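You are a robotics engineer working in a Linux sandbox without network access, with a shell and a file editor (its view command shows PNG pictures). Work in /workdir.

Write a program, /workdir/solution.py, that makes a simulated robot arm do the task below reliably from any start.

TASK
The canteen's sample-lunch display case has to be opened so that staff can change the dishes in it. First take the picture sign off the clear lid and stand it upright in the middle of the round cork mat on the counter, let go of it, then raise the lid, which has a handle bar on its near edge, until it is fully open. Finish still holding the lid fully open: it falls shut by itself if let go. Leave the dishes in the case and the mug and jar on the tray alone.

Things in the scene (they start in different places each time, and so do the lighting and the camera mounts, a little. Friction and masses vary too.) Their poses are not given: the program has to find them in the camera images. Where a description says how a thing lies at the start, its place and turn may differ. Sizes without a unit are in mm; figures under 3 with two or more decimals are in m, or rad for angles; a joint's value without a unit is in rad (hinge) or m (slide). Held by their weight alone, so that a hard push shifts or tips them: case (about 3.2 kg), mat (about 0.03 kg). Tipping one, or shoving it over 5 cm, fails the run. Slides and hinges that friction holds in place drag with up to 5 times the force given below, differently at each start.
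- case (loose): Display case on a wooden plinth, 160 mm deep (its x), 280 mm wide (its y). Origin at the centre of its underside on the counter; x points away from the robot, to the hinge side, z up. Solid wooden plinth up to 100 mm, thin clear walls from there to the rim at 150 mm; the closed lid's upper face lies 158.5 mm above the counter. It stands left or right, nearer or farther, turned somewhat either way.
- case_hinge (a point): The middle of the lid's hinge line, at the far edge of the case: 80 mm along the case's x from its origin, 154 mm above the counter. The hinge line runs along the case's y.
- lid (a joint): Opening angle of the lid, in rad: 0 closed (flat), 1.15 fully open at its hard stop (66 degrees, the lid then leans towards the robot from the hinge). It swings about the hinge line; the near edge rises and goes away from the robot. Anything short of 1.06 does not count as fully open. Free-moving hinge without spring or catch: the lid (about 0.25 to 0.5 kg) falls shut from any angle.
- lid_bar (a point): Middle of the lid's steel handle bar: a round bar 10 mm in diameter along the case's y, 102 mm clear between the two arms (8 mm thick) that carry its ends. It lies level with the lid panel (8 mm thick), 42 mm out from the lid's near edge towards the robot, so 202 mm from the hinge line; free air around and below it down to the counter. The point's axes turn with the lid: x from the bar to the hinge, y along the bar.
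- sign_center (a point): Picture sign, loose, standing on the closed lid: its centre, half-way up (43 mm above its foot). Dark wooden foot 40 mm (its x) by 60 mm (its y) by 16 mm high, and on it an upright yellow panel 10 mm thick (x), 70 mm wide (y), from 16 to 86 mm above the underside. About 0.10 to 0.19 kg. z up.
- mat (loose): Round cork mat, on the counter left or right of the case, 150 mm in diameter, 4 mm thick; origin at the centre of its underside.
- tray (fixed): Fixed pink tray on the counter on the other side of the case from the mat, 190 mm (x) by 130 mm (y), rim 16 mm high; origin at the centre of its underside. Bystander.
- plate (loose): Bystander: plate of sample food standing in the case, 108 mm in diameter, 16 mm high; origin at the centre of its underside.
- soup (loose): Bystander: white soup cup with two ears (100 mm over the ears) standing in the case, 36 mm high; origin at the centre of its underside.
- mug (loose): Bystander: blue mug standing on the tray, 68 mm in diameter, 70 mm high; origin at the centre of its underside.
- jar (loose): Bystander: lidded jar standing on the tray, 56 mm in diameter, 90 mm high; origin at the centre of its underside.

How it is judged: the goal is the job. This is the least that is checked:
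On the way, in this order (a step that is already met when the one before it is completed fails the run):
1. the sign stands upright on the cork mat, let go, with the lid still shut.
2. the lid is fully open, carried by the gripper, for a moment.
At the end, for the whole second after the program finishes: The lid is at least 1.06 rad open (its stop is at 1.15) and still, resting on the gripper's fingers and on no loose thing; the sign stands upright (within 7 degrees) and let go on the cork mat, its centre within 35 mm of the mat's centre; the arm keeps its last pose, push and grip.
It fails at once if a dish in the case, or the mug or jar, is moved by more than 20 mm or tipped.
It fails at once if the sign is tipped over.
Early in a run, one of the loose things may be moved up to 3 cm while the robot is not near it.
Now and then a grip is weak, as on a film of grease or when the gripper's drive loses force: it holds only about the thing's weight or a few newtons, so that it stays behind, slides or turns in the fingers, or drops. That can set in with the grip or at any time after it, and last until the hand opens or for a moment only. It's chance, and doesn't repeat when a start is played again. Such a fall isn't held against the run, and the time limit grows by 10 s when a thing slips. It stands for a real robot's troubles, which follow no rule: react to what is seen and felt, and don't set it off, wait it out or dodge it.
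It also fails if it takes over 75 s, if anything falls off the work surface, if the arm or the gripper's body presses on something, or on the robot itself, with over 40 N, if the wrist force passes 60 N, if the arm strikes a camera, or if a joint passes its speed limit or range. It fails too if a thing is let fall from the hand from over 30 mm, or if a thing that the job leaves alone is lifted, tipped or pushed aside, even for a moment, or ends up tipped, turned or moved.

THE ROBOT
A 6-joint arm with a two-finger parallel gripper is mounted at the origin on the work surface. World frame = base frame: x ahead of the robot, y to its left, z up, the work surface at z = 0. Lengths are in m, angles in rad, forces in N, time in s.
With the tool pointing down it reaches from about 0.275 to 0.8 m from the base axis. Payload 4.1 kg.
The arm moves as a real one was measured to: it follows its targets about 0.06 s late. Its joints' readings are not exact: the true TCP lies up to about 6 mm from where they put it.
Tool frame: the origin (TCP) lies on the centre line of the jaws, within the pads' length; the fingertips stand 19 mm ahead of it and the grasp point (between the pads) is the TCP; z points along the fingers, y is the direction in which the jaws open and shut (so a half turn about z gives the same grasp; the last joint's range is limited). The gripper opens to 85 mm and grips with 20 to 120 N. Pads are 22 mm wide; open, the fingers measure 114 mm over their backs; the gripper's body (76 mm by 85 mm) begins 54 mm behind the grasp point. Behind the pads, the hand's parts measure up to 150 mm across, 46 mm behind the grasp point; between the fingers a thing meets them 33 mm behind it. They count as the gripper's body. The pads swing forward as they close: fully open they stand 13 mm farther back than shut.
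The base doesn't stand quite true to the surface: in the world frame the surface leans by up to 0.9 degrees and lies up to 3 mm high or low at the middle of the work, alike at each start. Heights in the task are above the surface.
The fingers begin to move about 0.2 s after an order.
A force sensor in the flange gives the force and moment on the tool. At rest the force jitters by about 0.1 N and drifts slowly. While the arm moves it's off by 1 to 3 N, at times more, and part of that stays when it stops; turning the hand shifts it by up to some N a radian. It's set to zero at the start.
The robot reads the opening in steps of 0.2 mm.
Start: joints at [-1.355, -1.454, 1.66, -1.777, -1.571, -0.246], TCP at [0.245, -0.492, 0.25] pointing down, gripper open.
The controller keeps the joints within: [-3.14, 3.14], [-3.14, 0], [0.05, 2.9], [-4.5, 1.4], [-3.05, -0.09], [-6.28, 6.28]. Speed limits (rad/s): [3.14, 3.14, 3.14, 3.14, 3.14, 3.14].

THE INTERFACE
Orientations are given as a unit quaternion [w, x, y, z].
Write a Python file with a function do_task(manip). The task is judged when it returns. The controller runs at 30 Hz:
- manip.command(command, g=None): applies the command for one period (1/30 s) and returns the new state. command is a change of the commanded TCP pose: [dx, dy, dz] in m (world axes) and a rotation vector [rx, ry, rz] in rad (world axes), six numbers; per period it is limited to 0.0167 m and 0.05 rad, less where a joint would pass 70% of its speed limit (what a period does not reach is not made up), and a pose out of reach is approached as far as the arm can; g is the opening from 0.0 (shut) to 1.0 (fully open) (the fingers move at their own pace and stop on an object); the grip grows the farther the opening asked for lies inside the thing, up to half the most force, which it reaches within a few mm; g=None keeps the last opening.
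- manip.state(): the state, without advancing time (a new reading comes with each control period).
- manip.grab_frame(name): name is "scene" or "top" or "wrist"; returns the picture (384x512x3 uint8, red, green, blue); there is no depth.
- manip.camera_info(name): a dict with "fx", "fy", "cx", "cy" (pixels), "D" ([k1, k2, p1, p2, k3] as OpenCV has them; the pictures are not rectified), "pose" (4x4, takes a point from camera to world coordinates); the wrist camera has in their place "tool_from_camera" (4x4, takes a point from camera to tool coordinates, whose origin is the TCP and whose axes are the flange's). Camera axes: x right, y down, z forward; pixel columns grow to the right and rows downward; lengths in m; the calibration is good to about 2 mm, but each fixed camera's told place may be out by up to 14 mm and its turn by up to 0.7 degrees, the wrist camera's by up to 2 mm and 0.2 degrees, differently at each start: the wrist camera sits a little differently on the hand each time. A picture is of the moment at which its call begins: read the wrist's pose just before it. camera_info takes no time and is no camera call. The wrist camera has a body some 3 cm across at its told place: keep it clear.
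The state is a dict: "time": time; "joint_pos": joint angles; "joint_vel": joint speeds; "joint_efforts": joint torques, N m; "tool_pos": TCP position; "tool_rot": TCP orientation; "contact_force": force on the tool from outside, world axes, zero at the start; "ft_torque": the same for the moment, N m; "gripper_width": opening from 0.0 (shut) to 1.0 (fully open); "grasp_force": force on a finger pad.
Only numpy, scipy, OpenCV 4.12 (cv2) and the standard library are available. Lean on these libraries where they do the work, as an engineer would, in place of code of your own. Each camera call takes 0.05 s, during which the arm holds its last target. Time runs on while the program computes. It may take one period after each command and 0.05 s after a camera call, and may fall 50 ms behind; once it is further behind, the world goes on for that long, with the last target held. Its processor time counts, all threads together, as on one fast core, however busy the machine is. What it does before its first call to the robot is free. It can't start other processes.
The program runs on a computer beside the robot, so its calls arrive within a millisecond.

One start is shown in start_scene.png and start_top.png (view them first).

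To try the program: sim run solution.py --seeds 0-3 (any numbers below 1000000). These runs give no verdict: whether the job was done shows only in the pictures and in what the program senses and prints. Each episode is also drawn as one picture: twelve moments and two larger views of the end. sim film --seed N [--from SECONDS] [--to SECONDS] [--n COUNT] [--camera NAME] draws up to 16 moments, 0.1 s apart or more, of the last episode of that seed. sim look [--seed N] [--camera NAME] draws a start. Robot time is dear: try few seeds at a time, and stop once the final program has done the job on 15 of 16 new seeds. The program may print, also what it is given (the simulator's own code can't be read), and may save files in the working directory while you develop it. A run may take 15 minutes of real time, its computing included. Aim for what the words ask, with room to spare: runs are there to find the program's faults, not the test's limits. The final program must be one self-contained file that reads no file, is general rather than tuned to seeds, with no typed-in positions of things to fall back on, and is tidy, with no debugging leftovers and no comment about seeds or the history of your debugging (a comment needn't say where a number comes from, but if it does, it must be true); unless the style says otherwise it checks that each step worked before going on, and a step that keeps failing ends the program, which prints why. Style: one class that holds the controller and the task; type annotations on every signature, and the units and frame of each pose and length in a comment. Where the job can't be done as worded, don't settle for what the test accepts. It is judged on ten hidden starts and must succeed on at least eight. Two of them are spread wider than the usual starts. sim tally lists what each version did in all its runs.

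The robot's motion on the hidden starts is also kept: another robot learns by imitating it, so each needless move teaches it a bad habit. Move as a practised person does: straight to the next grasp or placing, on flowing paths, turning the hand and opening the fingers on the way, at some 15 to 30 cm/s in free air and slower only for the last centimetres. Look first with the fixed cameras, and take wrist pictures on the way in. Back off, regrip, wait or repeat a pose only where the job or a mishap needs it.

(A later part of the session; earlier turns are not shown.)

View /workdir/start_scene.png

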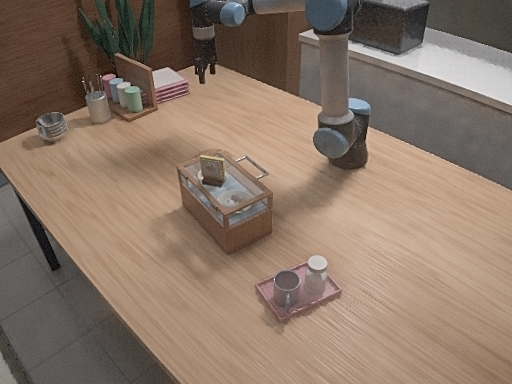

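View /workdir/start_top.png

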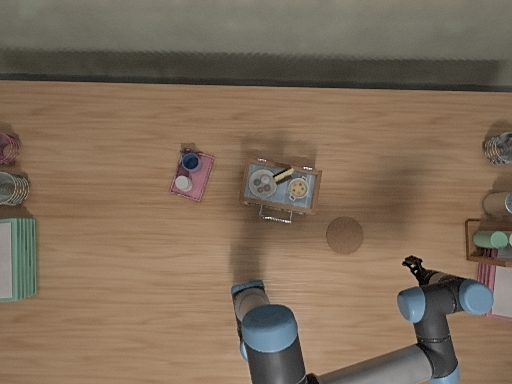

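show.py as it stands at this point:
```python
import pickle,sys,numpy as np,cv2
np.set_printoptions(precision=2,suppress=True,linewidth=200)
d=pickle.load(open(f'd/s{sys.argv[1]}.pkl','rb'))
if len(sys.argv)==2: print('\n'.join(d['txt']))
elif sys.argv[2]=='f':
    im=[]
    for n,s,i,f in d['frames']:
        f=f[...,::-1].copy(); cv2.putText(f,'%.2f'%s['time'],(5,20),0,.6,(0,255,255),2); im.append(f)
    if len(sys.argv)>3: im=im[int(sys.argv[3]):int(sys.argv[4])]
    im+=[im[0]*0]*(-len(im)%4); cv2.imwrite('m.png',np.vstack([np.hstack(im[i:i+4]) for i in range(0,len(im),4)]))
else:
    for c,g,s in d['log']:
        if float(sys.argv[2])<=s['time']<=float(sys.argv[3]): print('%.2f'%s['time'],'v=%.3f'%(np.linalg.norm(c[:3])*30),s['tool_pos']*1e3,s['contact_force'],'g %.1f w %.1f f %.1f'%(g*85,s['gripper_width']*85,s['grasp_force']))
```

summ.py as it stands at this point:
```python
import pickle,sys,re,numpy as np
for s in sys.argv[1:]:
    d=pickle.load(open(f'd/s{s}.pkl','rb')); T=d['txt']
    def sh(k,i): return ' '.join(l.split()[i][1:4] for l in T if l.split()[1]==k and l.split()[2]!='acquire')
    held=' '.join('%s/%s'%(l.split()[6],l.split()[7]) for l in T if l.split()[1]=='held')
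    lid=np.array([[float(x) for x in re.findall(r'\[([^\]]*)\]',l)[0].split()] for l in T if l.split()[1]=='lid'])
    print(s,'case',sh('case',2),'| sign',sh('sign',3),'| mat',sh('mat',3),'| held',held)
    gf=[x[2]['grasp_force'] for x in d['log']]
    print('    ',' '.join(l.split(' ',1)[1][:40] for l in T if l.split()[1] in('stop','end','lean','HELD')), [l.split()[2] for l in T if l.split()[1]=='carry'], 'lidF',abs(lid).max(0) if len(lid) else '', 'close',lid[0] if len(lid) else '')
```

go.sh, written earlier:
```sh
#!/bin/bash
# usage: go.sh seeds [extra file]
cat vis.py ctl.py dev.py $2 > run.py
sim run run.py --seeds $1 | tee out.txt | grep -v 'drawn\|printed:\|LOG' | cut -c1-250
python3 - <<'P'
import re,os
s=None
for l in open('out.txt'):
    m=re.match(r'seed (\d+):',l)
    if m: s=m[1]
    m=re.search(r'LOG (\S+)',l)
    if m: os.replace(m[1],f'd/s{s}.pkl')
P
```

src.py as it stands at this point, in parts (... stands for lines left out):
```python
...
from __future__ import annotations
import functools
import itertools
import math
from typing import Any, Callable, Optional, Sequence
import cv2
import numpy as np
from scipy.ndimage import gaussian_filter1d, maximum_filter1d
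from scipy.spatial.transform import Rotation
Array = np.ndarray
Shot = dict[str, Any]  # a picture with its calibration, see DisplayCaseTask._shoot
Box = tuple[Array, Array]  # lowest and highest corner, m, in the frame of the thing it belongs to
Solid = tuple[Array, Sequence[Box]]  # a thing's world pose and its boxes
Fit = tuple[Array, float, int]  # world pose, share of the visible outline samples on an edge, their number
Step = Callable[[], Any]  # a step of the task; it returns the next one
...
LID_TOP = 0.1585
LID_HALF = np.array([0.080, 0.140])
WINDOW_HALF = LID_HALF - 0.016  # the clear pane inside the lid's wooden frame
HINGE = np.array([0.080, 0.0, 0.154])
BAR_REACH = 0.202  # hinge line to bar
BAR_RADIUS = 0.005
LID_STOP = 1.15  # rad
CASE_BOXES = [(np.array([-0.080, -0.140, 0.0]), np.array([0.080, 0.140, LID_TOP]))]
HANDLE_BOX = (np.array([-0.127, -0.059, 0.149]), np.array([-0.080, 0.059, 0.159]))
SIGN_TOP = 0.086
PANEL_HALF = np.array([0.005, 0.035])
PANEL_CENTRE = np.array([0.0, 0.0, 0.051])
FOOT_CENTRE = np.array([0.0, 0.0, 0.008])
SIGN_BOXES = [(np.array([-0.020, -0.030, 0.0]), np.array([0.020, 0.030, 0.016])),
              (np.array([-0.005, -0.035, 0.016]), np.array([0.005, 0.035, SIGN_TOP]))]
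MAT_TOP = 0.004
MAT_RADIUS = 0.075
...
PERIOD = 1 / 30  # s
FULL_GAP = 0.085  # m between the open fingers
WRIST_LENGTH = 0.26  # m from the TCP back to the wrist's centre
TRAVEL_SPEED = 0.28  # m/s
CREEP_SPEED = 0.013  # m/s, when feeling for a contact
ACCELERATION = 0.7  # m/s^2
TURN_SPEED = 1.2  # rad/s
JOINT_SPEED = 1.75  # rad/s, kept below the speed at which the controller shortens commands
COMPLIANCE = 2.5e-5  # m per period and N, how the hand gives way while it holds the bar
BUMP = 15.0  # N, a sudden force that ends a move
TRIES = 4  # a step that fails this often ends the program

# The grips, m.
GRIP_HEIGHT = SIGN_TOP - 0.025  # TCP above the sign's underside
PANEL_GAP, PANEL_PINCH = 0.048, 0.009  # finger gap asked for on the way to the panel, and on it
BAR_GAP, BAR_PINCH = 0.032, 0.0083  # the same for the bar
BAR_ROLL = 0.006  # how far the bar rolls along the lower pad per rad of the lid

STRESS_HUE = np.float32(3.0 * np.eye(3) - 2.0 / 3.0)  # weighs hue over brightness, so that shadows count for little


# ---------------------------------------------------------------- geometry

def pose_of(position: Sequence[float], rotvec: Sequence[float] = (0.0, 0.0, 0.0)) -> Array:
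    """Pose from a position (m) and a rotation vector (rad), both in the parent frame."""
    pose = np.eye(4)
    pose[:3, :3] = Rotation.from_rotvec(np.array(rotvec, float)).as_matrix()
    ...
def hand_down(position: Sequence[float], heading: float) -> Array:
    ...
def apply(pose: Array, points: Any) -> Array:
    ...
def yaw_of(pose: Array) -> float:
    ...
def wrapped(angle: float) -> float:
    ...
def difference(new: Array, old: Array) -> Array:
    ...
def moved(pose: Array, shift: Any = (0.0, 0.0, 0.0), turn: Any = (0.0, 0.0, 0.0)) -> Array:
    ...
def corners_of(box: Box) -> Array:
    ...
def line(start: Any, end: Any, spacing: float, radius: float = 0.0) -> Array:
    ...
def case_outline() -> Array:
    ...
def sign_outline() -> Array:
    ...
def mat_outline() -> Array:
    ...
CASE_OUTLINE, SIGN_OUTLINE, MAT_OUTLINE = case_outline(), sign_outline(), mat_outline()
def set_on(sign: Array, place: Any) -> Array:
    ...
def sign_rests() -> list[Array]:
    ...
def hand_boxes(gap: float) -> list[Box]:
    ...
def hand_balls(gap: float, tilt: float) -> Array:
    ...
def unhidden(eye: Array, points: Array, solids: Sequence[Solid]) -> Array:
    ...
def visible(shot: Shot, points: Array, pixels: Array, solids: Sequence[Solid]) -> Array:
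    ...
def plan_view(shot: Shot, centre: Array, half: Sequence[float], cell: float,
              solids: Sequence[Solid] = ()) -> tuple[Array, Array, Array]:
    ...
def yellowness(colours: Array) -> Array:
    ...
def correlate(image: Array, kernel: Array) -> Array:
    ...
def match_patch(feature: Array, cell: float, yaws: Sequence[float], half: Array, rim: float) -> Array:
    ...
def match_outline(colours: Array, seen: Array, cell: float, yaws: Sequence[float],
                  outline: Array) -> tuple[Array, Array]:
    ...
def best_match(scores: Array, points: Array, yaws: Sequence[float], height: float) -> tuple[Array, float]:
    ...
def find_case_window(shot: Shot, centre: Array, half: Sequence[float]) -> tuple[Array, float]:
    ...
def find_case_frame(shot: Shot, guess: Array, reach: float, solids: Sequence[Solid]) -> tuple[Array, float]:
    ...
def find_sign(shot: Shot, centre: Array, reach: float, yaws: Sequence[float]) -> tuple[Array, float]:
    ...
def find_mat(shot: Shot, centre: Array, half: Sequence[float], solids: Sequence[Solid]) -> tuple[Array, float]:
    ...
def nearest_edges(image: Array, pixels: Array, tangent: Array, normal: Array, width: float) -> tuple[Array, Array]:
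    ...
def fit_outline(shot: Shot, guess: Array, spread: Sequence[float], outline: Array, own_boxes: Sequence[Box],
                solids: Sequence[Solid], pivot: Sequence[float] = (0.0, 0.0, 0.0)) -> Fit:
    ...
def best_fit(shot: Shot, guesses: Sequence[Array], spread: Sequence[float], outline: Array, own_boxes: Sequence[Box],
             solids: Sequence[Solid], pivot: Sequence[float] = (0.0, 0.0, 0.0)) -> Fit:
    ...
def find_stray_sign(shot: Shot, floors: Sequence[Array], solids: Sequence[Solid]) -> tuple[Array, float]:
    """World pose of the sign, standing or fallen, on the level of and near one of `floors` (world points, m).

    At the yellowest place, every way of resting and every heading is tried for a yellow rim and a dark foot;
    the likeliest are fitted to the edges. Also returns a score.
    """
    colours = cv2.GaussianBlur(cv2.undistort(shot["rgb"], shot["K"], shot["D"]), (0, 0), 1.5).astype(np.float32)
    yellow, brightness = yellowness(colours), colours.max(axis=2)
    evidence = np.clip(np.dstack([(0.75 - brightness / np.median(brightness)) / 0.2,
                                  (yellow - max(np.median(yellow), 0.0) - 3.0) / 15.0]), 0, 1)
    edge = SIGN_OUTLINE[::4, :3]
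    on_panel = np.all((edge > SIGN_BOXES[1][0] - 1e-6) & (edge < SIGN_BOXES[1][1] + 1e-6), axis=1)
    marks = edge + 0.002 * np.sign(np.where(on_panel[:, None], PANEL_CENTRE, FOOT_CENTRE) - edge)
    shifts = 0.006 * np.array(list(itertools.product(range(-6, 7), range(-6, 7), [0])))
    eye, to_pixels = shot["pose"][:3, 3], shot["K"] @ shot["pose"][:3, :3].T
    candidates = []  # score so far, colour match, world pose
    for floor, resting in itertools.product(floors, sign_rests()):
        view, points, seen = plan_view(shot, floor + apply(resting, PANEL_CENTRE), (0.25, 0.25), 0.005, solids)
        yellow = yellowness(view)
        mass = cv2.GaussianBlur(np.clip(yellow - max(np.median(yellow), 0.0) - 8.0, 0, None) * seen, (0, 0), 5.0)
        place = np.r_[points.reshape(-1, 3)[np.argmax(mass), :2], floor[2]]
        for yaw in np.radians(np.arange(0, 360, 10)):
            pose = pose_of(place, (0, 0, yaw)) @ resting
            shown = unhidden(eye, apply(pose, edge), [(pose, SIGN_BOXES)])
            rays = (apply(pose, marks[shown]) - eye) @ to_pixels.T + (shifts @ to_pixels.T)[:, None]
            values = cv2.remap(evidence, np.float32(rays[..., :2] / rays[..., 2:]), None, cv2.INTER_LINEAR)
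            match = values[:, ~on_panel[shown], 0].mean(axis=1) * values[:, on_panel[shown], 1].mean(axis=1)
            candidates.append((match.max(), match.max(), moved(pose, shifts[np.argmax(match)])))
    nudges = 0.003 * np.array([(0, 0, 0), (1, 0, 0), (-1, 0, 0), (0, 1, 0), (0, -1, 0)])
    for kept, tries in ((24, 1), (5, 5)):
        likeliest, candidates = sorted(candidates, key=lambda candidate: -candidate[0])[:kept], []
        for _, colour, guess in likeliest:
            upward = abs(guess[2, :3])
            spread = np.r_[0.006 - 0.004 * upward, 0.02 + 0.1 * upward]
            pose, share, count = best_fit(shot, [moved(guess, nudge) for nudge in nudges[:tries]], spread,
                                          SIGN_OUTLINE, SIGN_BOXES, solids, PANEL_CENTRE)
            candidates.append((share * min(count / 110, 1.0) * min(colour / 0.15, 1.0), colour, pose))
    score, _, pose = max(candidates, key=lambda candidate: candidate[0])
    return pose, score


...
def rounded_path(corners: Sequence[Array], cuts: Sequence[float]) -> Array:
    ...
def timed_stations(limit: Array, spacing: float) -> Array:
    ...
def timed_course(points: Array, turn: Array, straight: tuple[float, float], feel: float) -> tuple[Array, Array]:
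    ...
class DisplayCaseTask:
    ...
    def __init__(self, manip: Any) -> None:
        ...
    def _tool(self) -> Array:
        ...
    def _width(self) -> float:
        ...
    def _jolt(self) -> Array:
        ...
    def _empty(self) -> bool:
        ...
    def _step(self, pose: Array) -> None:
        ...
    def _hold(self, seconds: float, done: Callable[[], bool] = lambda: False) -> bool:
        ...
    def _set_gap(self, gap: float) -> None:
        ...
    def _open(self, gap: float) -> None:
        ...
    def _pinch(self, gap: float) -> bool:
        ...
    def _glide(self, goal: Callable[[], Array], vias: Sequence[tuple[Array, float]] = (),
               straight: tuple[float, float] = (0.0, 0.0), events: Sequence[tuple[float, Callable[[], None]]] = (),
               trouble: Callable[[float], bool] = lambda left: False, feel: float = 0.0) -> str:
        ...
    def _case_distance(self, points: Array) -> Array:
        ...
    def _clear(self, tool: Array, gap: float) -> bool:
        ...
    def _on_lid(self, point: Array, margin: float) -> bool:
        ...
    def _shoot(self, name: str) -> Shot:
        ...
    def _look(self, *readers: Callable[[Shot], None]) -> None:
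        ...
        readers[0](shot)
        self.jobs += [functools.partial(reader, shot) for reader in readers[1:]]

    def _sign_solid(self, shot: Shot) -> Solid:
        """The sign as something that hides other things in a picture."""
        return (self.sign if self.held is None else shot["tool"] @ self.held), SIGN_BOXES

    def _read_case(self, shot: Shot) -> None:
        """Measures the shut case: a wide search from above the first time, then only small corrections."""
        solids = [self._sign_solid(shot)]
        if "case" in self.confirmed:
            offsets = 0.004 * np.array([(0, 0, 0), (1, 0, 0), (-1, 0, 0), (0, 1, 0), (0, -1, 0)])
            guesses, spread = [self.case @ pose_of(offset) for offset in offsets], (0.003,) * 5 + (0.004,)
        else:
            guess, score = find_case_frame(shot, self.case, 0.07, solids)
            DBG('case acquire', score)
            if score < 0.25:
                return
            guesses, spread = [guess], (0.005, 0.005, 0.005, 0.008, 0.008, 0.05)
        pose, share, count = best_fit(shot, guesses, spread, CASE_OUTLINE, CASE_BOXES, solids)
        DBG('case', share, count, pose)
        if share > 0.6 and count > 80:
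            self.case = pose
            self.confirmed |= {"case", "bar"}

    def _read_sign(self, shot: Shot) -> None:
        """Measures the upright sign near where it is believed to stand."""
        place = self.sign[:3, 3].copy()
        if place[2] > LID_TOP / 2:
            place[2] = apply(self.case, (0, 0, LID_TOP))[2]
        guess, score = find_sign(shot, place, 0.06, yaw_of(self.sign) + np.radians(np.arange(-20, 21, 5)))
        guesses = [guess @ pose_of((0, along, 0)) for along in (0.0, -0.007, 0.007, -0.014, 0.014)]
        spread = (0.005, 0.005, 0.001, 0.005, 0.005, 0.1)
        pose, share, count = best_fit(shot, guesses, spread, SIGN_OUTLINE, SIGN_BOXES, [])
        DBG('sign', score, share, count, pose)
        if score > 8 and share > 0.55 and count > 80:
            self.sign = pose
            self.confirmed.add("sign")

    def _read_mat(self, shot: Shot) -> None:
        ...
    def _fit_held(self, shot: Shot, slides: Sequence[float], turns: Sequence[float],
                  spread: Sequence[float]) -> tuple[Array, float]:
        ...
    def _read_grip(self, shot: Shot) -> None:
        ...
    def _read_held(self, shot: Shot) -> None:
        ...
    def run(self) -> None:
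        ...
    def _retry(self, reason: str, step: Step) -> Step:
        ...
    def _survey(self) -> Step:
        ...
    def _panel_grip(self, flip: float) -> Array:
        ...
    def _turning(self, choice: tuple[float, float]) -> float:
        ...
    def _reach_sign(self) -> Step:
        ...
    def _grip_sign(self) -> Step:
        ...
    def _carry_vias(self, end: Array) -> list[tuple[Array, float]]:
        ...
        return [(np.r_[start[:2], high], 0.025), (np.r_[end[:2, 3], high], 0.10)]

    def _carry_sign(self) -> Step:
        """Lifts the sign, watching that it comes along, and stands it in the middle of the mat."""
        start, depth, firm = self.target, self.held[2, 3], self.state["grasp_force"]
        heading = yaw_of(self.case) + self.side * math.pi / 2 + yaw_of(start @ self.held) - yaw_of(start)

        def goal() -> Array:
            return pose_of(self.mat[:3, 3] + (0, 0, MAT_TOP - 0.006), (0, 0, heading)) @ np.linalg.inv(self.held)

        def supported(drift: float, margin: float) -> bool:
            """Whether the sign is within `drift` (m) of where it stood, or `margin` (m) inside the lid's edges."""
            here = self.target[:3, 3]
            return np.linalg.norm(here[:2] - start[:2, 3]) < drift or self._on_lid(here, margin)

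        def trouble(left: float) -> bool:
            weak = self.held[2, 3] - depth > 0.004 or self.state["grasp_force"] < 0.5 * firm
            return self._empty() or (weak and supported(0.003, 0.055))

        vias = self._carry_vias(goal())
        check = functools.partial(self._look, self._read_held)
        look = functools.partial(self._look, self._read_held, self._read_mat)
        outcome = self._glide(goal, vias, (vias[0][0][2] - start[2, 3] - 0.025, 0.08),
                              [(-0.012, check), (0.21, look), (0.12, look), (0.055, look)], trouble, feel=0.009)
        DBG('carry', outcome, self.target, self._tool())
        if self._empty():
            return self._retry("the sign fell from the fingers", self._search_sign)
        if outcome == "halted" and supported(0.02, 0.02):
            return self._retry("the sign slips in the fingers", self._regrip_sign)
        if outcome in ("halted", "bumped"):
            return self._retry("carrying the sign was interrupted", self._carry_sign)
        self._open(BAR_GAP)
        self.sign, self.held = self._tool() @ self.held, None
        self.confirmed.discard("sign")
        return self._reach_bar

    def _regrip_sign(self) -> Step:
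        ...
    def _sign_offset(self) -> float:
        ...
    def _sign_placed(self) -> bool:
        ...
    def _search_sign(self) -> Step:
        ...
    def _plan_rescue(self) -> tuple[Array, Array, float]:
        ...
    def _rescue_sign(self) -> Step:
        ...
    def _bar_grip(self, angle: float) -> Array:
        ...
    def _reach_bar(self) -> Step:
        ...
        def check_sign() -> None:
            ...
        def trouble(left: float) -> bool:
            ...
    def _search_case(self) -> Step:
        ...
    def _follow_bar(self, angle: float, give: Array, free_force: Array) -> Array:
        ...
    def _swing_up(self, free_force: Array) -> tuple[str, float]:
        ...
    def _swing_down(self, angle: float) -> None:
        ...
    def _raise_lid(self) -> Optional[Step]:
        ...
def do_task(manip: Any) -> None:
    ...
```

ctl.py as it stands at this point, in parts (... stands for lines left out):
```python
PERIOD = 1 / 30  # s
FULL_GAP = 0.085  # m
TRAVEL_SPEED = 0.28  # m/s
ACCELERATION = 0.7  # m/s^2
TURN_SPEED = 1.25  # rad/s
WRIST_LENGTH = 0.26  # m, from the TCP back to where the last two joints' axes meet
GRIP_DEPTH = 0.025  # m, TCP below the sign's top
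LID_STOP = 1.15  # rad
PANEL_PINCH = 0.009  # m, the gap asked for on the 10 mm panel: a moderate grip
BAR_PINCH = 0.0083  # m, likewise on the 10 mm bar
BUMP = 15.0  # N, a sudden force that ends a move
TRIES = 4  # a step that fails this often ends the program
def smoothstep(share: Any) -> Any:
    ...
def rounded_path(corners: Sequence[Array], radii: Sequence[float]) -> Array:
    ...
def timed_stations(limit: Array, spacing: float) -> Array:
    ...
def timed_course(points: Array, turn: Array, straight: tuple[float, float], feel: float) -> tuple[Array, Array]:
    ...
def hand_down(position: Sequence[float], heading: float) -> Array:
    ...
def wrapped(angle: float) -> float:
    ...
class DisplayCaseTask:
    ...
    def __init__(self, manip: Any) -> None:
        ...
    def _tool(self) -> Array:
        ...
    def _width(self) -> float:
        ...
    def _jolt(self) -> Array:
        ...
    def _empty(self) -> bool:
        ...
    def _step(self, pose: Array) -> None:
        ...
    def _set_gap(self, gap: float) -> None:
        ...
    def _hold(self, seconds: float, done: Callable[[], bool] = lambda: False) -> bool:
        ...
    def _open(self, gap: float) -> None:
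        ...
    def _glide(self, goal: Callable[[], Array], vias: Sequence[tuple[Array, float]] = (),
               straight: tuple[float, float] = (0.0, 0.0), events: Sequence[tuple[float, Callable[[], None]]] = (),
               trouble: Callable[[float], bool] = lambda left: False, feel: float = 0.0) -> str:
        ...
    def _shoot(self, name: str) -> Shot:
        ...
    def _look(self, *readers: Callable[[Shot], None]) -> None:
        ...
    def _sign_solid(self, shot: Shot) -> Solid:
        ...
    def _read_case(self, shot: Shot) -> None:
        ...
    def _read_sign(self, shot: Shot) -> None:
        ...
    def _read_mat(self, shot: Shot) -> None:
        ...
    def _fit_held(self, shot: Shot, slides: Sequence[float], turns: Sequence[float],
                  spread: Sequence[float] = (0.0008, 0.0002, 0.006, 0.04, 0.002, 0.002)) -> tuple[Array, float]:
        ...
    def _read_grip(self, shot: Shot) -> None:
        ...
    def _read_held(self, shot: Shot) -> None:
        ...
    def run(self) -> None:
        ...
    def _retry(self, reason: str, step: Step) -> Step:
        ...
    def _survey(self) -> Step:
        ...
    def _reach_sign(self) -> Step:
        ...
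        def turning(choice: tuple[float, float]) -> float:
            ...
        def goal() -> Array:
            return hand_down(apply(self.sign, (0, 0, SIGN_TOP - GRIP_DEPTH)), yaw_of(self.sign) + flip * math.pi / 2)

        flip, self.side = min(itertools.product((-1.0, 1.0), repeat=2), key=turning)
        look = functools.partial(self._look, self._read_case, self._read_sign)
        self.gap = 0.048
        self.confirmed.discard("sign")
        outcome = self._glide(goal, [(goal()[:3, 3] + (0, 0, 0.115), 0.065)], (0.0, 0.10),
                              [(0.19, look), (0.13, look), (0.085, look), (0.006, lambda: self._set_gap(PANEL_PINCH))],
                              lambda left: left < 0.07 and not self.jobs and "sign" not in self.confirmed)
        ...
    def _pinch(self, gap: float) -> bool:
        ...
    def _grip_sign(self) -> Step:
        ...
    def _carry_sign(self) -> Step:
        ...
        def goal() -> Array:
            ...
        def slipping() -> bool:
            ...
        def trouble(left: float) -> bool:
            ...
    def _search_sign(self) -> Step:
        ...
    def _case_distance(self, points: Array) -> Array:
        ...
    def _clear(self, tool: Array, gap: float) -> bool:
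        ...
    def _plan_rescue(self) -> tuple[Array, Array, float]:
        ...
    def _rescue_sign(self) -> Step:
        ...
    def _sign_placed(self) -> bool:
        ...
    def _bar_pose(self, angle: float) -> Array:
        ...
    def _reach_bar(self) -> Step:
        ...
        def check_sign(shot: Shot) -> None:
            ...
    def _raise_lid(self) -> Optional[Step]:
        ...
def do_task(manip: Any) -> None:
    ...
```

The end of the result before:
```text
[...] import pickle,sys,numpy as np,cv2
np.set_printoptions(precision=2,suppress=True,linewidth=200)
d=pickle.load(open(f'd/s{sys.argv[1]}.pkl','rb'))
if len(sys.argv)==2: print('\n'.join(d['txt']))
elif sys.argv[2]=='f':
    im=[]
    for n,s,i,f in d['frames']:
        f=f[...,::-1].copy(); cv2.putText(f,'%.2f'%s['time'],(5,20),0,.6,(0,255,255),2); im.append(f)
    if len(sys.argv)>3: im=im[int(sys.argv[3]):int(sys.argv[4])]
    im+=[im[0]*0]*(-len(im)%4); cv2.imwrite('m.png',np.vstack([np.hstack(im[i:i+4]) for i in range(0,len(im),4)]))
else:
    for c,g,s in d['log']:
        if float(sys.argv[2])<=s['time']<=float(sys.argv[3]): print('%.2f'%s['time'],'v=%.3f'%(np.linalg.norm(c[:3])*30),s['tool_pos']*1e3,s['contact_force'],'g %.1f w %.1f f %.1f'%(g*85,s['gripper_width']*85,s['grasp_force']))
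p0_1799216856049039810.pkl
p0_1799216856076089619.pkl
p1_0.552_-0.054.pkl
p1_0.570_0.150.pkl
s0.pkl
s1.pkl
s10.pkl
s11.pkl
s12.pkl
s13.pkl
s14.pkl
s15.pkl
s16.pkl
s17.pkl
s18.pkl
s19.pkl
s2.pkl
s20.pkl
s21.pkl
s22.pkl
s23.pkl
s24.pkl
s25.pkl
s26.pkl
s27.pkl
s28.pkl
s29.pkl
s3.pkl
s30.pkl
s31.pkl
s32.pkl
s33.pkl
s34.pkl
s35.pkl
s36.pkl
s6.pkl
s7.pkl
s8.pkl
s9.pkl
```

```bash
cd /workdir && cat -n src.py | sed -n '263,313p;752,785p;1000,1120p'
```

```text
   263	def match_outline(colours: Array, seen: Array, cell: float, yaws: Sequence[float],
   264	                  outline: Array) -> tuple[Array, Array]:
   265	    """For each yaw (rad) and cell (m wide), how well a flat outline runs along a plan view's edges, -1 to 1.
   266	
   267	    Also returns how cluttered each cell is, 0 to 1.
   268	    """
   269	    smooth = cv2.GaussianBlur(np.log(colours + 10.0) @ STRESS_HUE, (0, 0), 0.8)
   270	    dx, dy = cv2.Sobel(smooth, -1, 1, 0), cv2.Sobel(smooth, -1, 0, 1)
   271	    xx, yy, xy = (np.einsum("ijk,ijk->ij", a, b) for a, b in ((dx, dx), (dy, dy), (dx, dy)))
   272	    energy = xx + yy
   273	    usual = float(np.median(energy[seen])) + 1e-6 if seen.any() else 1.0
   274	    field = [part * seen / (energy + 2 * usual) for part in (xx - yy, 2 * xy)]  # edge direction, as a doubled angle
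   275	    count = int(np.linalg.norm(outline[:, :2], axis=1).max() / cell) + 3
   276	    scores = np.zeros((len(yaws), *seen.shape))
   277	    for score, yaw in zip(scores, yaws):
   278	        turn = pose_of((0, 0, 0), (0, 0, yaw))
   279	        tangent = apply(turn, outline[:, 3:6])
   280	        normal = np.c_[-tangent[:, 1], tangent[:, 0]]
   281	        cells = np.rint((apply(turn, outline[:, :3])[:, :2] + normal * outline[:, 6:]) / cell).astype(int) + count
   282	        doubled = 2 * np.arctan2(normal[:, 1], normal[:, 0])
   283	        for part, weight in zip(field, (np.cos(doubled), np.sin(doubled))):
   284	            kernel = np.zeros((2 * count + 1, 2 * count + 1), np.float32)
   285	            np.add.at(kernel, (cells[:, 1], cells[:, 0]), weight / len(outline))
   286	            score += correlate(part, cv2.GaussianBlur(kernel, (0, 0), 0.6))
   287	    return scores, seen * energy / (energy + 30 * usual)
   288	
   289	
   290	def best_match(scores: Array, points: Array, yaws: Sequence[float], height: float) -> tuple[Array, float]:
   291	    """World pose and score of the best yaw and cell; the matched plane lies `height` (m) above the thing's origin."""
   292	    turn, row, column = np.unravel_index(np.argmax(scores), scores.shape)
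   293	    return pose_of(points[row, column] - (0, 0, height), (0, 0, yaws[turn])), float(scores[turn, row, column])
   294	
   295	
   296	def find_case_window(shot: Shot, centre: Array, half: Sequence[float]) -> tuple[Array, float]:
   297	    """World pose of the case from its bluish window, searched `half` (m) about `centre` (world, m); and a score."""
   298	    cell, yaws = 0.006, np.radians(np.arange(-72, 73, 4))
   299	    colours, points, _ = plan_view(shot, centre + (0, 0, LID_TOP), half, cell)
   300	    cool = (colours[..., 2] - colours[..., 0]) / (colours[..., 2] + colours[..., 0] + 10)
   301	    feature = np.clip((cool - np.median(cool)) / 0.2, 0, 1)
   302	    return best_match(match_patch(feature, cell, yaws, WINDOW_HALF, 0.018), points, yaws, LID_TOP)
   303	
   304	
   305	def find_case_frame(shot: Shot, guess: Array, reach: float, solids: Sequence[Solid]) -> tuple[Array, float]:
   306	    """World pose of the case from its lid's edges, within `reach` (m) of a guessed world pose; and a score."""
   307	    cell, yaws = 0.004, yaw_of(guess) + np.radians(np.arange(-12, 13, 3))
   308	    centre = apply(guess, (0, 0, LID_TOP))
   309	    colours, points, seen = plan_view(shot, centre, (0.15 + reach, 0.15 + reach), cell, solids)
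   310	    scores, _ = match_outline(colours, seen, cell, yaws, CASE_OUTLINE)
   311	    return best_match(scores * (np.linalg.norm(points - centre, axis=-1) < reach), points, yaws, LID_TOP)
   312	
   313	
   752	        return hand_down(apply(self.sign, (0, 0, GRIP_HEIGHT)), yaw_of(self.sign) + flip * math.pi / 2)
   753	
   754	    def _turning(self, choice: tuple[float, float]) -> float:
   755	        """How far (rad) the hand turns for a way round at the panel and at the bar; more if the camera is cramped."""
   756	        at_sign, at_bar = yaw_of(self._panel_grip(choice[0])), yaw_of(self.case) + choice[1] * math.pi / 2
   757	        camera = apply(hand_down(self.mat[:3, 3] + (0, 0, GRIP_HEIGHT), at_bar), (0.074, 0, -0.124))
   758	        cramped = self._case_distance(camera) < 0.055
   759	        return abs(wrapped(at_sign - yaw_of(self.target))) + abs(wrapped(at_bar - at_sign)) + math.pi * cramped
   760	
   761	    def _reach_sign(self) -> Step:
   762	        """Brings the open fingers down astride the panel, measuring sign and case on the way."""
   763	        flip, self.side = min(itertools.product((-1.0, 1.0), repeat=2), key=self._turning)
   764	        goal = functools.partial(self._panel_grip, flip)
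   765	        grip = goal()[:3, 3]
   766	        hover = np.interp(np.linalg.norm(grip[:2]), (0.75, 0.80), (0.115, 0.085))  # m, lower at full stretch
   767	        above = np.r_[grip[:2], max(grip[2] + hover, LID_TOP + 0.06)]
   768	        look = functools.partial(self._look, self._read_case, self._read_sign)
   769	        close = (0.006, functools.partial(self._set_gap, PANEL_PINCH))
   770	        self.gap = PANEL_GAP
   771	        self.confirmed.discard("sign")
   772	        outcome = self._glide(goal, [(above, hover - 0.05)], (0.0, 0.10),
   773	                              [(0.19, look), (0.13, look), (0.088, look), close],
   774	                              lambda left: left < 0.075 and not self.jobs and not self.confirmed >= {"case", "sign"})
   775	        if outcome == "halted":  # the pictures on the move did not do: take a still one
   776	            self._hold(0.1)
   777	            look()
   778	            self._hold(PERIOD)
   779	            if self.confirmed >= {"case", "sign"}:
   780	                outcome = self._glide(goal, [(goal()[:3, 3] + (0, 0, 0.05), 0.01)], (0.0, 0.05), [close])
   781	        if outcome != "arrived":
   782	            return self._retry("the sign is not where it was seen", self._search_sign)
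   783	        self.held = np.linalg.inv(hand_down((0, 0, GRIP_HEIGHT), flip * math.pi / 2))
   784	        return self._grip_sign
   785	
  1000	        self._look(self._read_case)
  1001	        if "case" not in self.confirmed:
  1002	            return self._retry("the case cannot be seen", self._search_case)
  1003	        return self._reach_bar
  1004	
  1005	    def _follow_bar(self, angle: float, give: Array, free_force: Array) -> Array:
  1006	        """Commands the hand to a lid angle (rad) for one period, giving way to forces across the arc.
  1007	
  1008	        `give` (m) is the shift so far and is updated; `free_force` (N, world axes) is the sensor's reading without
  1009	        a load. Returns the force (N). It and `give` are in the lid's axes: bar to hinge, along the bar, along the arc.
  1010	        """
  1011	        axes = (self.case @ pose_of((0, 0, 0), (0, angle, 0)))[:3, :3]
  1012	        self._step(moved(self._bar_grip(angle), axes @ give))
  1013	        force = (self.state["contact_force"] - free_force) @ axes
  1014	        give[:2] += COMPLIANCE * force[:2]
  1015	        DBG('lid', angle, force, give * 1000, self._width() * 1000, self.state["grasp_force"])
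  1016	        return force
  1017	
  1018	    def _swing_up(self, free_force: Array) -> tuple[str, float]:
  1019	        """Takes the gripped bar up its arc and creeps on until the stop is felt; `free_force` as for _follow_bar.
  1020	
  1021	        Returns "open", "lost" or "stuck", and the lid angle (rad) reached.
  1022	        """
  1023	        angles, spacing = np.linspace(0.0, LID_STOP + 0.04, 400, retstep=True)
  1024	        limit = np.clip(CREEP_SPEED + 3.5 * BAR_REACH * (LID_STOP - 0.02 - angles), CREEP_SPEED, 0.16)
  1025	        give, usual_load, usual_width = np.zeros(3), 0.0, 0.0
  1026	        for angle in timed_stations(limit, BAR_REACH * spacing) * spacing:
  1027	            force = self._follow_bar(angle, give, free_force)
  1028	            load = -force[2]
  1029	            if self._empty():
  1030	                return "lost", angle
  1031	            if angle < LID_STOP - 0.05:
  1032	                usual_load, usual_width = usual_load + 0.2 * (load - usual_load), self._width()
  1033	            elif load > usual_load + 2.5 or self._width() > usual_width + 0.001:  # weak fingers yield at the stop
  1034	                for _ in range(7):  # ease off, so as not to lean on the case
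  1035	                    self._follow_bar(angle - 0.008, give, free_force)
  1036	                return "lost" if self._empty() else "open", angle
  1037	            if self._width() > 0.016 or load > BUMP or np.linalg.norm(force) > 2 * BUMP:
  1038	                break
  1039	        return "stuck", angle
  1040	
  1041	    def _swing_down(self, angle: float) -> None:
  1042	        """Lets the lid down from an angle (rad) on the lower finger, the jaws loose so that they cannot press it."""
  1043	        self.gap = 0.02
  1044	        offset = difference(self.target, self._bar_grip(angle))[:3]  # m, world axes
  1045	        self._hold(0.25)
  1046	        angles = np.linspace(angle, 0.0, 200)
  1047	        limit = np.minimum(0.03 + 2.0 * BAR_REACH * angles, 0.15)
  1048	        for station in timed_stations(limit, BAR_REACH * max(angle, 0.005) / 199):
  1049	            share = 1.0 - station / 199
  1050	            self._step(moved(self._bar_grip(angle * share), offset * share))
  1051	            if np.linalg.norm(self._jolt()) > BUMP:
  1052	                self._step(self._tool())
  1053	                return
  1054	
  1055	    def _raise_lid(self) -> Optional[Step]:
  1056	        """Grips the bar and swings the lid up until its stop is felt."""
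  1057	        free_force = self.steady_force.copy()
  1058	        if not self._pinch(BAR_PINCH):
  1059	            if self._empty():
  1060	                return self._retry("the fingers missed the bar", self._search_case)
  1061	            self._open(0.025)
  1062	            return self._retry("the grip on the bar is weak", self._raise_lid)
  1063	        outcome, angle = self._swing_up(free_force)
  1064	        DBG('stop', outcome, angle)
  1065	        if outcome == "open":
  1066	            print(f"Done: the sign stands {1000 * self._sign_offset():.0f} mm from the mat's centre, "
  1067	                  f"and the lid is held at its stop, felt at {angle:.2f} rad.")
  1068	            return None
  1069	        if outcome == "stuck":
  1070	            self._swing_down(angle)
  1071	        self._open(BAR_GAP)
  1072	        return self._retry("the lid did not come up with the hand", self._reach_bar)
  1073	
  1074	
  1075	def do_task(manip: Any) -> None:
  1076	    """Entry point."""
  1077	    cv2.setNumThreads(1)
  1078	    DisplayCaseTask(manip).run()
```

```bash
cd /workdir && cp src.py src_v1.py && python3 - <<'P'
s=open('src.py').read()
a=s.index('    def _read_case(self'); b=s.index('    def _read_sign(self')
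s=s[:a]+'''    def _read_case(self, shot: Shot) -> None:
        """Measures the shut case: a wide search from above the first time, then only small corrections."""
        solids, known = [self._sign_solid(shot)], "case" in self.confirmed
        if known:
            guess, spread = self.case, (0.003, 0.003, 0.001, 0.003, 0.003, 0.004)
            nudges = 0.004 * NUDGES
        else:
            guess, score = find_case_frame(shot, self.case, 0.07, solids)
            DBG('case acquire', score)
            if score < 0.12 or shot["tool"][2, 2] > -0.96:
                return
            spread, nudges = (0.005, 0.005, 0.001, 0.005, 0.005, 0.05), 0.003 * NUDGES[:3]
        fits = [fit_outline(shot, guess @ pose_of(nudge), spread, CASE_OUTLINE, CASE_BOXES, solids) for nudge in nudges]
        # The lid's frame has close parallel edges: a jump across them has to earn its keep with a better fit.
        pose, share, count = max(fits, key=lambda fit: fit[1] - known * 20 * np.linalg.norm((fit[0] - guess)[::2, 3]))
        DBG('case', share, count, pose)
        if share > 0.6 and count > 55:
            self.case = pose
            self.confirmed |= {"case", "bar"}

'''+s[b:]
s=s.replace('''STRESS_HUE = np.float32(3.0 * np.eye(3) - 2.0 / 3.0)  # weighs hue over brightness, so that shadows count for little
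''','''STRESS_HUE = np.float32(3.0 * np.eye(3) - 2.0 / 3.0)  # weighs hue over brightness, so that shadows count for little
NUDGES = np.array([(0, 0, 0), (1, 0, 0), (-1, 0, 0), (0, 1, 0), (0, -1, 0)])  # directions in which to vary a guess
''')
s=s.replace('''    nudges = 0.003 * np.array([(0, 0, 0), (1, 0, 0), (-1, 0, 0), (0, 1, 0), (0, -1, 0)])
''','')
s=s.replace("[moved(guess, nudge) for nudge in nudges[:tries]]","[moved(guess, 0.003 * nudge) for nudge in NUDGES[:tries]]")
s=s.replace('''not self.jobs and not self.confirmed >= {"case", "sign"})''','''not self.jobs and "sign" not in self.confirmed)''')
s=s.replace('''            if self.confirmed >= {"case", "sign"}:''','''            if "sign" in self.confirmed:''')
open('src.py','w').write(s)
P
grep -n 'confirmed' src.py; python3 show.py 36 | head -30; python3 show.py 33 | grep -v ' lid '
```

```text
495:        self.confirmed: set[str] = set()  # what the wrist camera has measured
646:        solids, known = [self._sign_solid(shot)], "case" in self.confirmed
662:            self.confirmed |= {"case", "bar"}
676:            self.confirmed.add("sign")
773:        self.confirmed.discard("sign")
776:                              lambda left: left < 0.075 and not self.jobs and "sign" not in self.confirmed)
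781:            if "sign" in self.confirmed:
839:        self.confirmed.discard("sign")
864:        return "sign" in self.confirmed and self.sign[2, 2] > 0.99 and self._sign_offset() < 0.02
891:        self.confirmed.add("sign")
980:            return (sign_checked and not self._sign_placed()) or (left < 0.075 and "bar" not in self.confirmed)
986:        self.confirmed.discard("bar")
1001:        self.confirmed.discard("case")
1003:        if "case" not in self.confirmed:
0.00 STEP _survey
0.00 survey 0.714 10.509 0.602 [542.0 -114.0 0.0 0.0 0.0 -28.0] [512.0 -201.5 158.5 0.0 0.0 157.5] [308.0 -375.0 0.0 0.0 0.0 0.0]
0.00 STEP _reach_sign
1.46 case acquire 0.116
1.54 sign 1.994 0.561 180 [461.6 -247.5 158.5 0.0 0.0 154.0]
1.74 case acquire 0.177
1.82 sign 30.739 0.820 172 [513.2 -193.6 158.3 -0.0 0.0 158.9]
2.02 case acquire 0.198
2.11 sign 30.529 0.806 160 [513.4 -195.1 158.2 0.0 0.1 158.8]
2.41 case acquire 0.199
2.49 sign 27.139 0.785 191 [513.5 -196.4 158.6 0.0 0.1 159.0]
2.49 STEP _search_sign
3.36 case acquire 0.274
3.36 case 0.573 96 [546.4 -112.3 -1.1 -0.0 -0.0 -27.5]
3.36 stray 0.895 [514.2 -194.8 159.7 0.2 -0.4 -21.1]
3.36 mat 0.054 0.143 63 [332.2 -316.8 -0.0 -0.0 -0.0 0.0]
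3.36 STEP _reach_sign
3.79 case acquire 0.385
3.79 case 0.635 137 [542.1 -109.1 -2.2 -0.1 -0.1 -24.9]
3.88 sign 29.625 0.874 190 [514.0 -194.5 156.1 0.0 -0.1 -21.0]
3.88 case 0.821 134 [543.6 -106.2 -1.8 -0.1 -0.1 -25.0]
3.96 sign 30.104 0.884 190 [514.0 -194.4 156.5 0.1 -0.1 -21.1]
4.16 case 0.812 85 [543.4 -106.2 -1.7 -0.1 -0.1 -25.0]
4.24 sign 30.844 0.889 189 [514.0 -194.4 156.7 0.0 -0.1 -21.1]
4.94 STEP _grip_sign
5.28 held 3 0.788 [-1.1 1.3 63.8 -180.0 -0.0 -90.0]
5.28 STEP _carry_sign
5.56 held 3 0.769 [-1.0 0.0 63.6 -180.0 0.0 -90.0]
6.74 held 3 0.788 [-1.0 0.0 63.8 -180.0 -0.0 -90.0]
6.83 mat 0.547 0.813 134 [313.2 -388.5 -0.1 -0.0 0.0 -0.0]
0.00 STEP _survey
0.00 survey 0.725 16.571 0.686 [620.0 108.0 0.0 0.0 0.0 16.0] [625.0 85.5 158.5 0.0 0.0 37.5] [617.0 -246.0 0.0 0.0 0.0 0.0]
0.00 STEP _reach_sign
2.51 case acquire 0.445
2.51 case 0.594 155 [619.1 110.7 -1.3 0.0 -0.0 16.4]
2.59 sign 11.397 0.299 167 [640.3 65.3 158.5 -0.0 -0.0 31.6]
2.79 case acquire 0.480
2.79 case 0.819 166 [619.2 113.7 -1.6 -0.0 -0.0 15.8]
2.88 sign 13.514 0.378 188 [641.1 62.5 157.0 -0.0 -0.0 28.5]
3.08 case 0.776 152 [616.5 112.0 -7.4 -0.0 -0.0 15.8]
3.16 sign 26.125 0.754 191 [624.5 87.0 151.1 -0.1 0.0 37.3]
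3.86 STEP _grip_sign
4.19 held 3 0.830 [0.4 1.1 60.7 -180.0 0.0 -90.0]
4.19 STEP _carry_sign
4.47 held 3 0.865 [0.5 -0.0 59.0 180.0 0.0 -90.0]
5.83 held 3 0.865 [0.5 -0.0 58.8 180.0 0.0 -90.0]
5.91 mat 0.428 0.793 121 [623.0 -227.2 1.7 0.0 0.0 0.0]
6.24 held 3 0.837 [0.5 -0.0 58.8 180.0 0.0 -90.0]
6.33 mat 0.458 0.839 118 [622.8 -225.4 0.1 -0.0 0.0 -0.0]
6.59 held 3 0.837 [0.5 -0.0 58.7 180.0 0.0 -90.0]
6.67 mat 0.373 0.586 111 [622.8 -225.9 -0.2 0.0 -0.0 0.0]
8.28 carry arrived [622.8 -225.9 58.8 180.0 0.0 -74.2] [622.7 -225.9 58.7 180.0 0.0 -74.2]
8.61 STEP _reach_bar
8.61 lean 0.611 -1.000 [0.0 -1.1 0.0]
9.07 sign 27.889 0.784 185 [622.0 -226.8 -2.1 -0.0 -0.0 16.8]
9.16 mat 0.273 0.793 111 [623.0 -224.8 1.6 0.0 0.0 0.0]
10.32 case 0.475 99 [615.4 109.0 -7.0 -0.0 -0.1 15.9]
10.57 case 0.582 158 [621.3 113.4 -10.0 0.0 -0.1 15.8]
10.82 STEP _search_case
12.56 case acquire 0.503
12.56 case 0.708 171 [618.7 117.0 -5.4 -0.2 -0.0 16.1]
12.56 STEP _reach_bar
12.56 lean 0.611 -1.000 [0.0 -1.1 0.0]
13.21 case 0.913 127 [618.9 113.5 -1.8 -0.1 -0.0 16.1]
13.56 case 0.905 147 [619.4 113.2 -1.2 -0.1 -0.0 16.1]
13.88 case 0.875 136 [620.4 113.3 -2.4 -0.1 0.0 16.0]
14.49 STEP _raise_lid
17.34 stop open 1.154
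```

```bash
cd /workdir && python3 - <<'P'
s=open('src.py').read()
s=s.replace('''    centre = apply(guess, (0, 0, LID_TOP))
    colours, points, seen = plan_view(shot, centre, (0.15''','''    centre = np.r_[guess[:2, 3], LID_TOP]
    colours, points, seen = plan_view(shot, centre, (0.15''')
s=s.replace('''        def goal() -> Array:
            return pose_of(self.mat[:3, 3] + (0, 0, MAT_TOP - 0.006), (0, 0, heading))''','''        def goal() -> Array:
            """World pose of the tool with the sign 10 mm into the mat; the touch ends the move before that."""
            return pose_of(self.mat[:3, 3] + (0, 0, MAT_TOP - 0.010), (0, 0, heading))''')
s=s.replace("[(-0.012, check), (0.21, look), (0.12, look), (0.055, look)], trouble, feel=0.009)","[(-0.012, check), (0.214, look), (0.124, look), (0.059, look)], trouble, feel=0.013)")
open('src.py','w').write(s)
P
./go.sh 33,34,36; python3 summ.py 33 34 36; python3 show.py 36 | grep -v ' lid '
```

```text
seed 33: ran (15.14 s, 0.09 s of it while the program computed)
  peaks (forces smoothed over 0.04 s; joint_speed as a share of its limit): {'wrist_N': 7.95, 'joint_speed': 0.33}
    Done: the sign stands 1 mm from the mat's centre, and the lid is held at its stop, felt at 1.15 rad.
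seed 34: ran (14.77 s, 0.08 s of it while the program computed)
  peaks (forces smoothed over 0.04 s; joint_speed as a share of its limit): {'wrist_N': 6.26, 'joint_speed': 0.33}
    Done: the sign stands 0 mm from the mat's centre, and the lid is held at its stop, felt at 1.16 rad.
seed 36: ran (19.08 s, 0.08 s of it while the program computed)
  peaks (forces smoothed over 0.04 s; joint_speed as a share of its limit): {'wrist_N': 16.28, 'joint_speed': 0.6}
    At 3.5 s the sign slips in the fingers.
    At 11.2 s the bar is not where it was seen.
    Done: the sign stands 3 mm from the mat's centre, and the lid is held at its stop, felt at 1.16 rad.
3 run
33 case .61 .86 .83 .74 .77 .84 | sign .33 .40 .80 .76 | mat .74 .85 .58 .82 | held 61.1/-180.0 61.2/-180.0 61.2/-180.0 61.2/-180.0 61.2/-180.0
     lean 0.611 -1.000 [0.0 -0.6 0.0] stop open 1.154 ['touched'] lidF [7.9 2.3 6.2] close [4.5 0.1 0.5]
34 case .90 .87 .94 .83 .95 .69 | sign .92 .75 .76 .89 | mat .72 .73 .64 .65 | held 58.2/-180.0 58.7/-180.0 58.5/-180.0 58.7/-180.0 58.4/-180.0
     lean 0.611 1.000 [0.0 0.4 0.0] stop open 1.156 ['touched'] lidF [7.4 2.4 7.3] close [2.3 0.4 3.3]
36 case .42 .52 .72 .77 .78 .70 | sign .51 .82 .79 .70 | mat .73 .80 .70 .68 | held 64.0/-180.0 72.2/180.0 64.1/180.0 64.2/180.0 64.6/180.0 63.4/180.0 64.8/180.0
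     HELD CHANGED [-0.0 -0.1 69.2 180.0 -0.0  lean 0.611 -1.000 [0.0 -1.3 0.0] lean 0.611 -1.000 [0.0 -1.3 0.0] stop open 1.156 ['halted', 'touched'] lidF [7.9 2.4 7.5] close [3.6 0.3 3.4]
0.00 STEP _survey
0.00 survey 0.714 10.509 0.602 [542.0 -114.0 0.0 0.0 0.0 -28.0] [512.0 -201.5 158.5 0.0 0.0 157.5] [308.0 -375.0 0.0 0.0 0.0 0.0]
0.00 STEP _reach_sign
1.43 case acquire 0.116
1.52 sign 1.912 0.519 183 [453.4 -264.8 158.5 0.0 -0.0 152.4]
1.72 case acquire 0.177
1.72 case 0.429 133 [587.1 -157.2 0.2 -0.0 0.0 -23.6]
1.80 sign 30.664 0.826 172 [513.2 -193.6 158.3 -0.0 0.0 158.9]
2.00 case acquire 0.198
2.00 case 0.526 76 [537.7 -109.4 -0.1 0.0 0.0 -25.6]
2.08 sign 30.521 0.794 160 [514.8 -191.4 158.4 -0.0 0.1 158.7]
2.82 STEP _grip_sign
3.15 held 3 0.757 [2.6 1.3 64.0 -180.0 -0.0 90.0]
3.15 STEP _carry_sign
3.50 carry halted [514.7 -191.4 231.2 180.0 0.0 -111.3] [514.8 -191.5 230.3 -180.0 -0.0 -111.3]
3.50 STEP _regrip_sign
3.50 held 3 0.709 [2.6 -0.1 72.2 180.0 -0.0 90.0]
3.50 HELD CHANGED [-0.0 -0.1 69.2 180.0 -0.0 90.0]
4.82 STEP _grip_sign
5.22 held 3 0.738 [1.9 0.0 64.1 180.0 -0.0 90.0]
5.22 STEP _carry_sign
5.50 held 3 0.794 [1.8 0.0 64.2 180.0 -0.0 90.0]
6.68 held 3 0.794 [1.8 0.0 64.6 180.0 -0.0 90.0]
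6.77 mat 0.536 0.732 142 [313.0 -388.5 -0.7 -0.0 -0.0 0.0]
7.10 held 3 0.804 [1.9 0.0 63.4 180.0 -0.0 90.0]
7.18 mat 0.462 0.808 120 [312.5 -388.3 -1.4 -0.0 -0.0 0.0]
7.45 held 3 0.813 [1.8 0.0 64.8 180.0 -0.0 90.0]
7.53 mat 0.415 0.703 111 [313.1 -388.2 -2.5 -0.0 -0.0 0.0]
8.53 carry touched [313.0 -388.2 63.6 180.0 -0.0 -118.0] [313.1 -388.4 63.5 -180.0 -0.0 -118.0]
8.87 STEP _reach_bar
8.87 lean 0.611 -1.000 [0.0 -1.3 0.0]
9.33 sign 25.791 0.707 184 [311.6 -390.9 2.5 -0.1 0.1 151.8]
9.42 mat 0.290 0.688 112 [313.0 -388.3 -2.2 0.0 -0.0 -0.0]
10.68 case acquire 0.254
10.93 case acquire 0.383
11.18 STEP _search_case
12.92 case acquire 0.534
12.92 case 0.724 170 [546.4 -106.6 -0.2 -0.1 -0.0 -25.4]
12.92 STEP _reach_bar
12.92 lean 0.611 -1.000 [0.0 -1.3 0.0]
13.57 case 0.771 140 [546.5 -106.7 -0.6 -0.1 -0.0 -25.4]
13.95 case 0.788 151 [547.1 -102.3 0.1 -0.1 -0.0 -25.3]
14.23 case 0.701 137 [547.1 -102.3 -0.2 -0.1 -0.0 -25.4]
14.85 STEP _raise_lid
17.78 stop open 1.156
```

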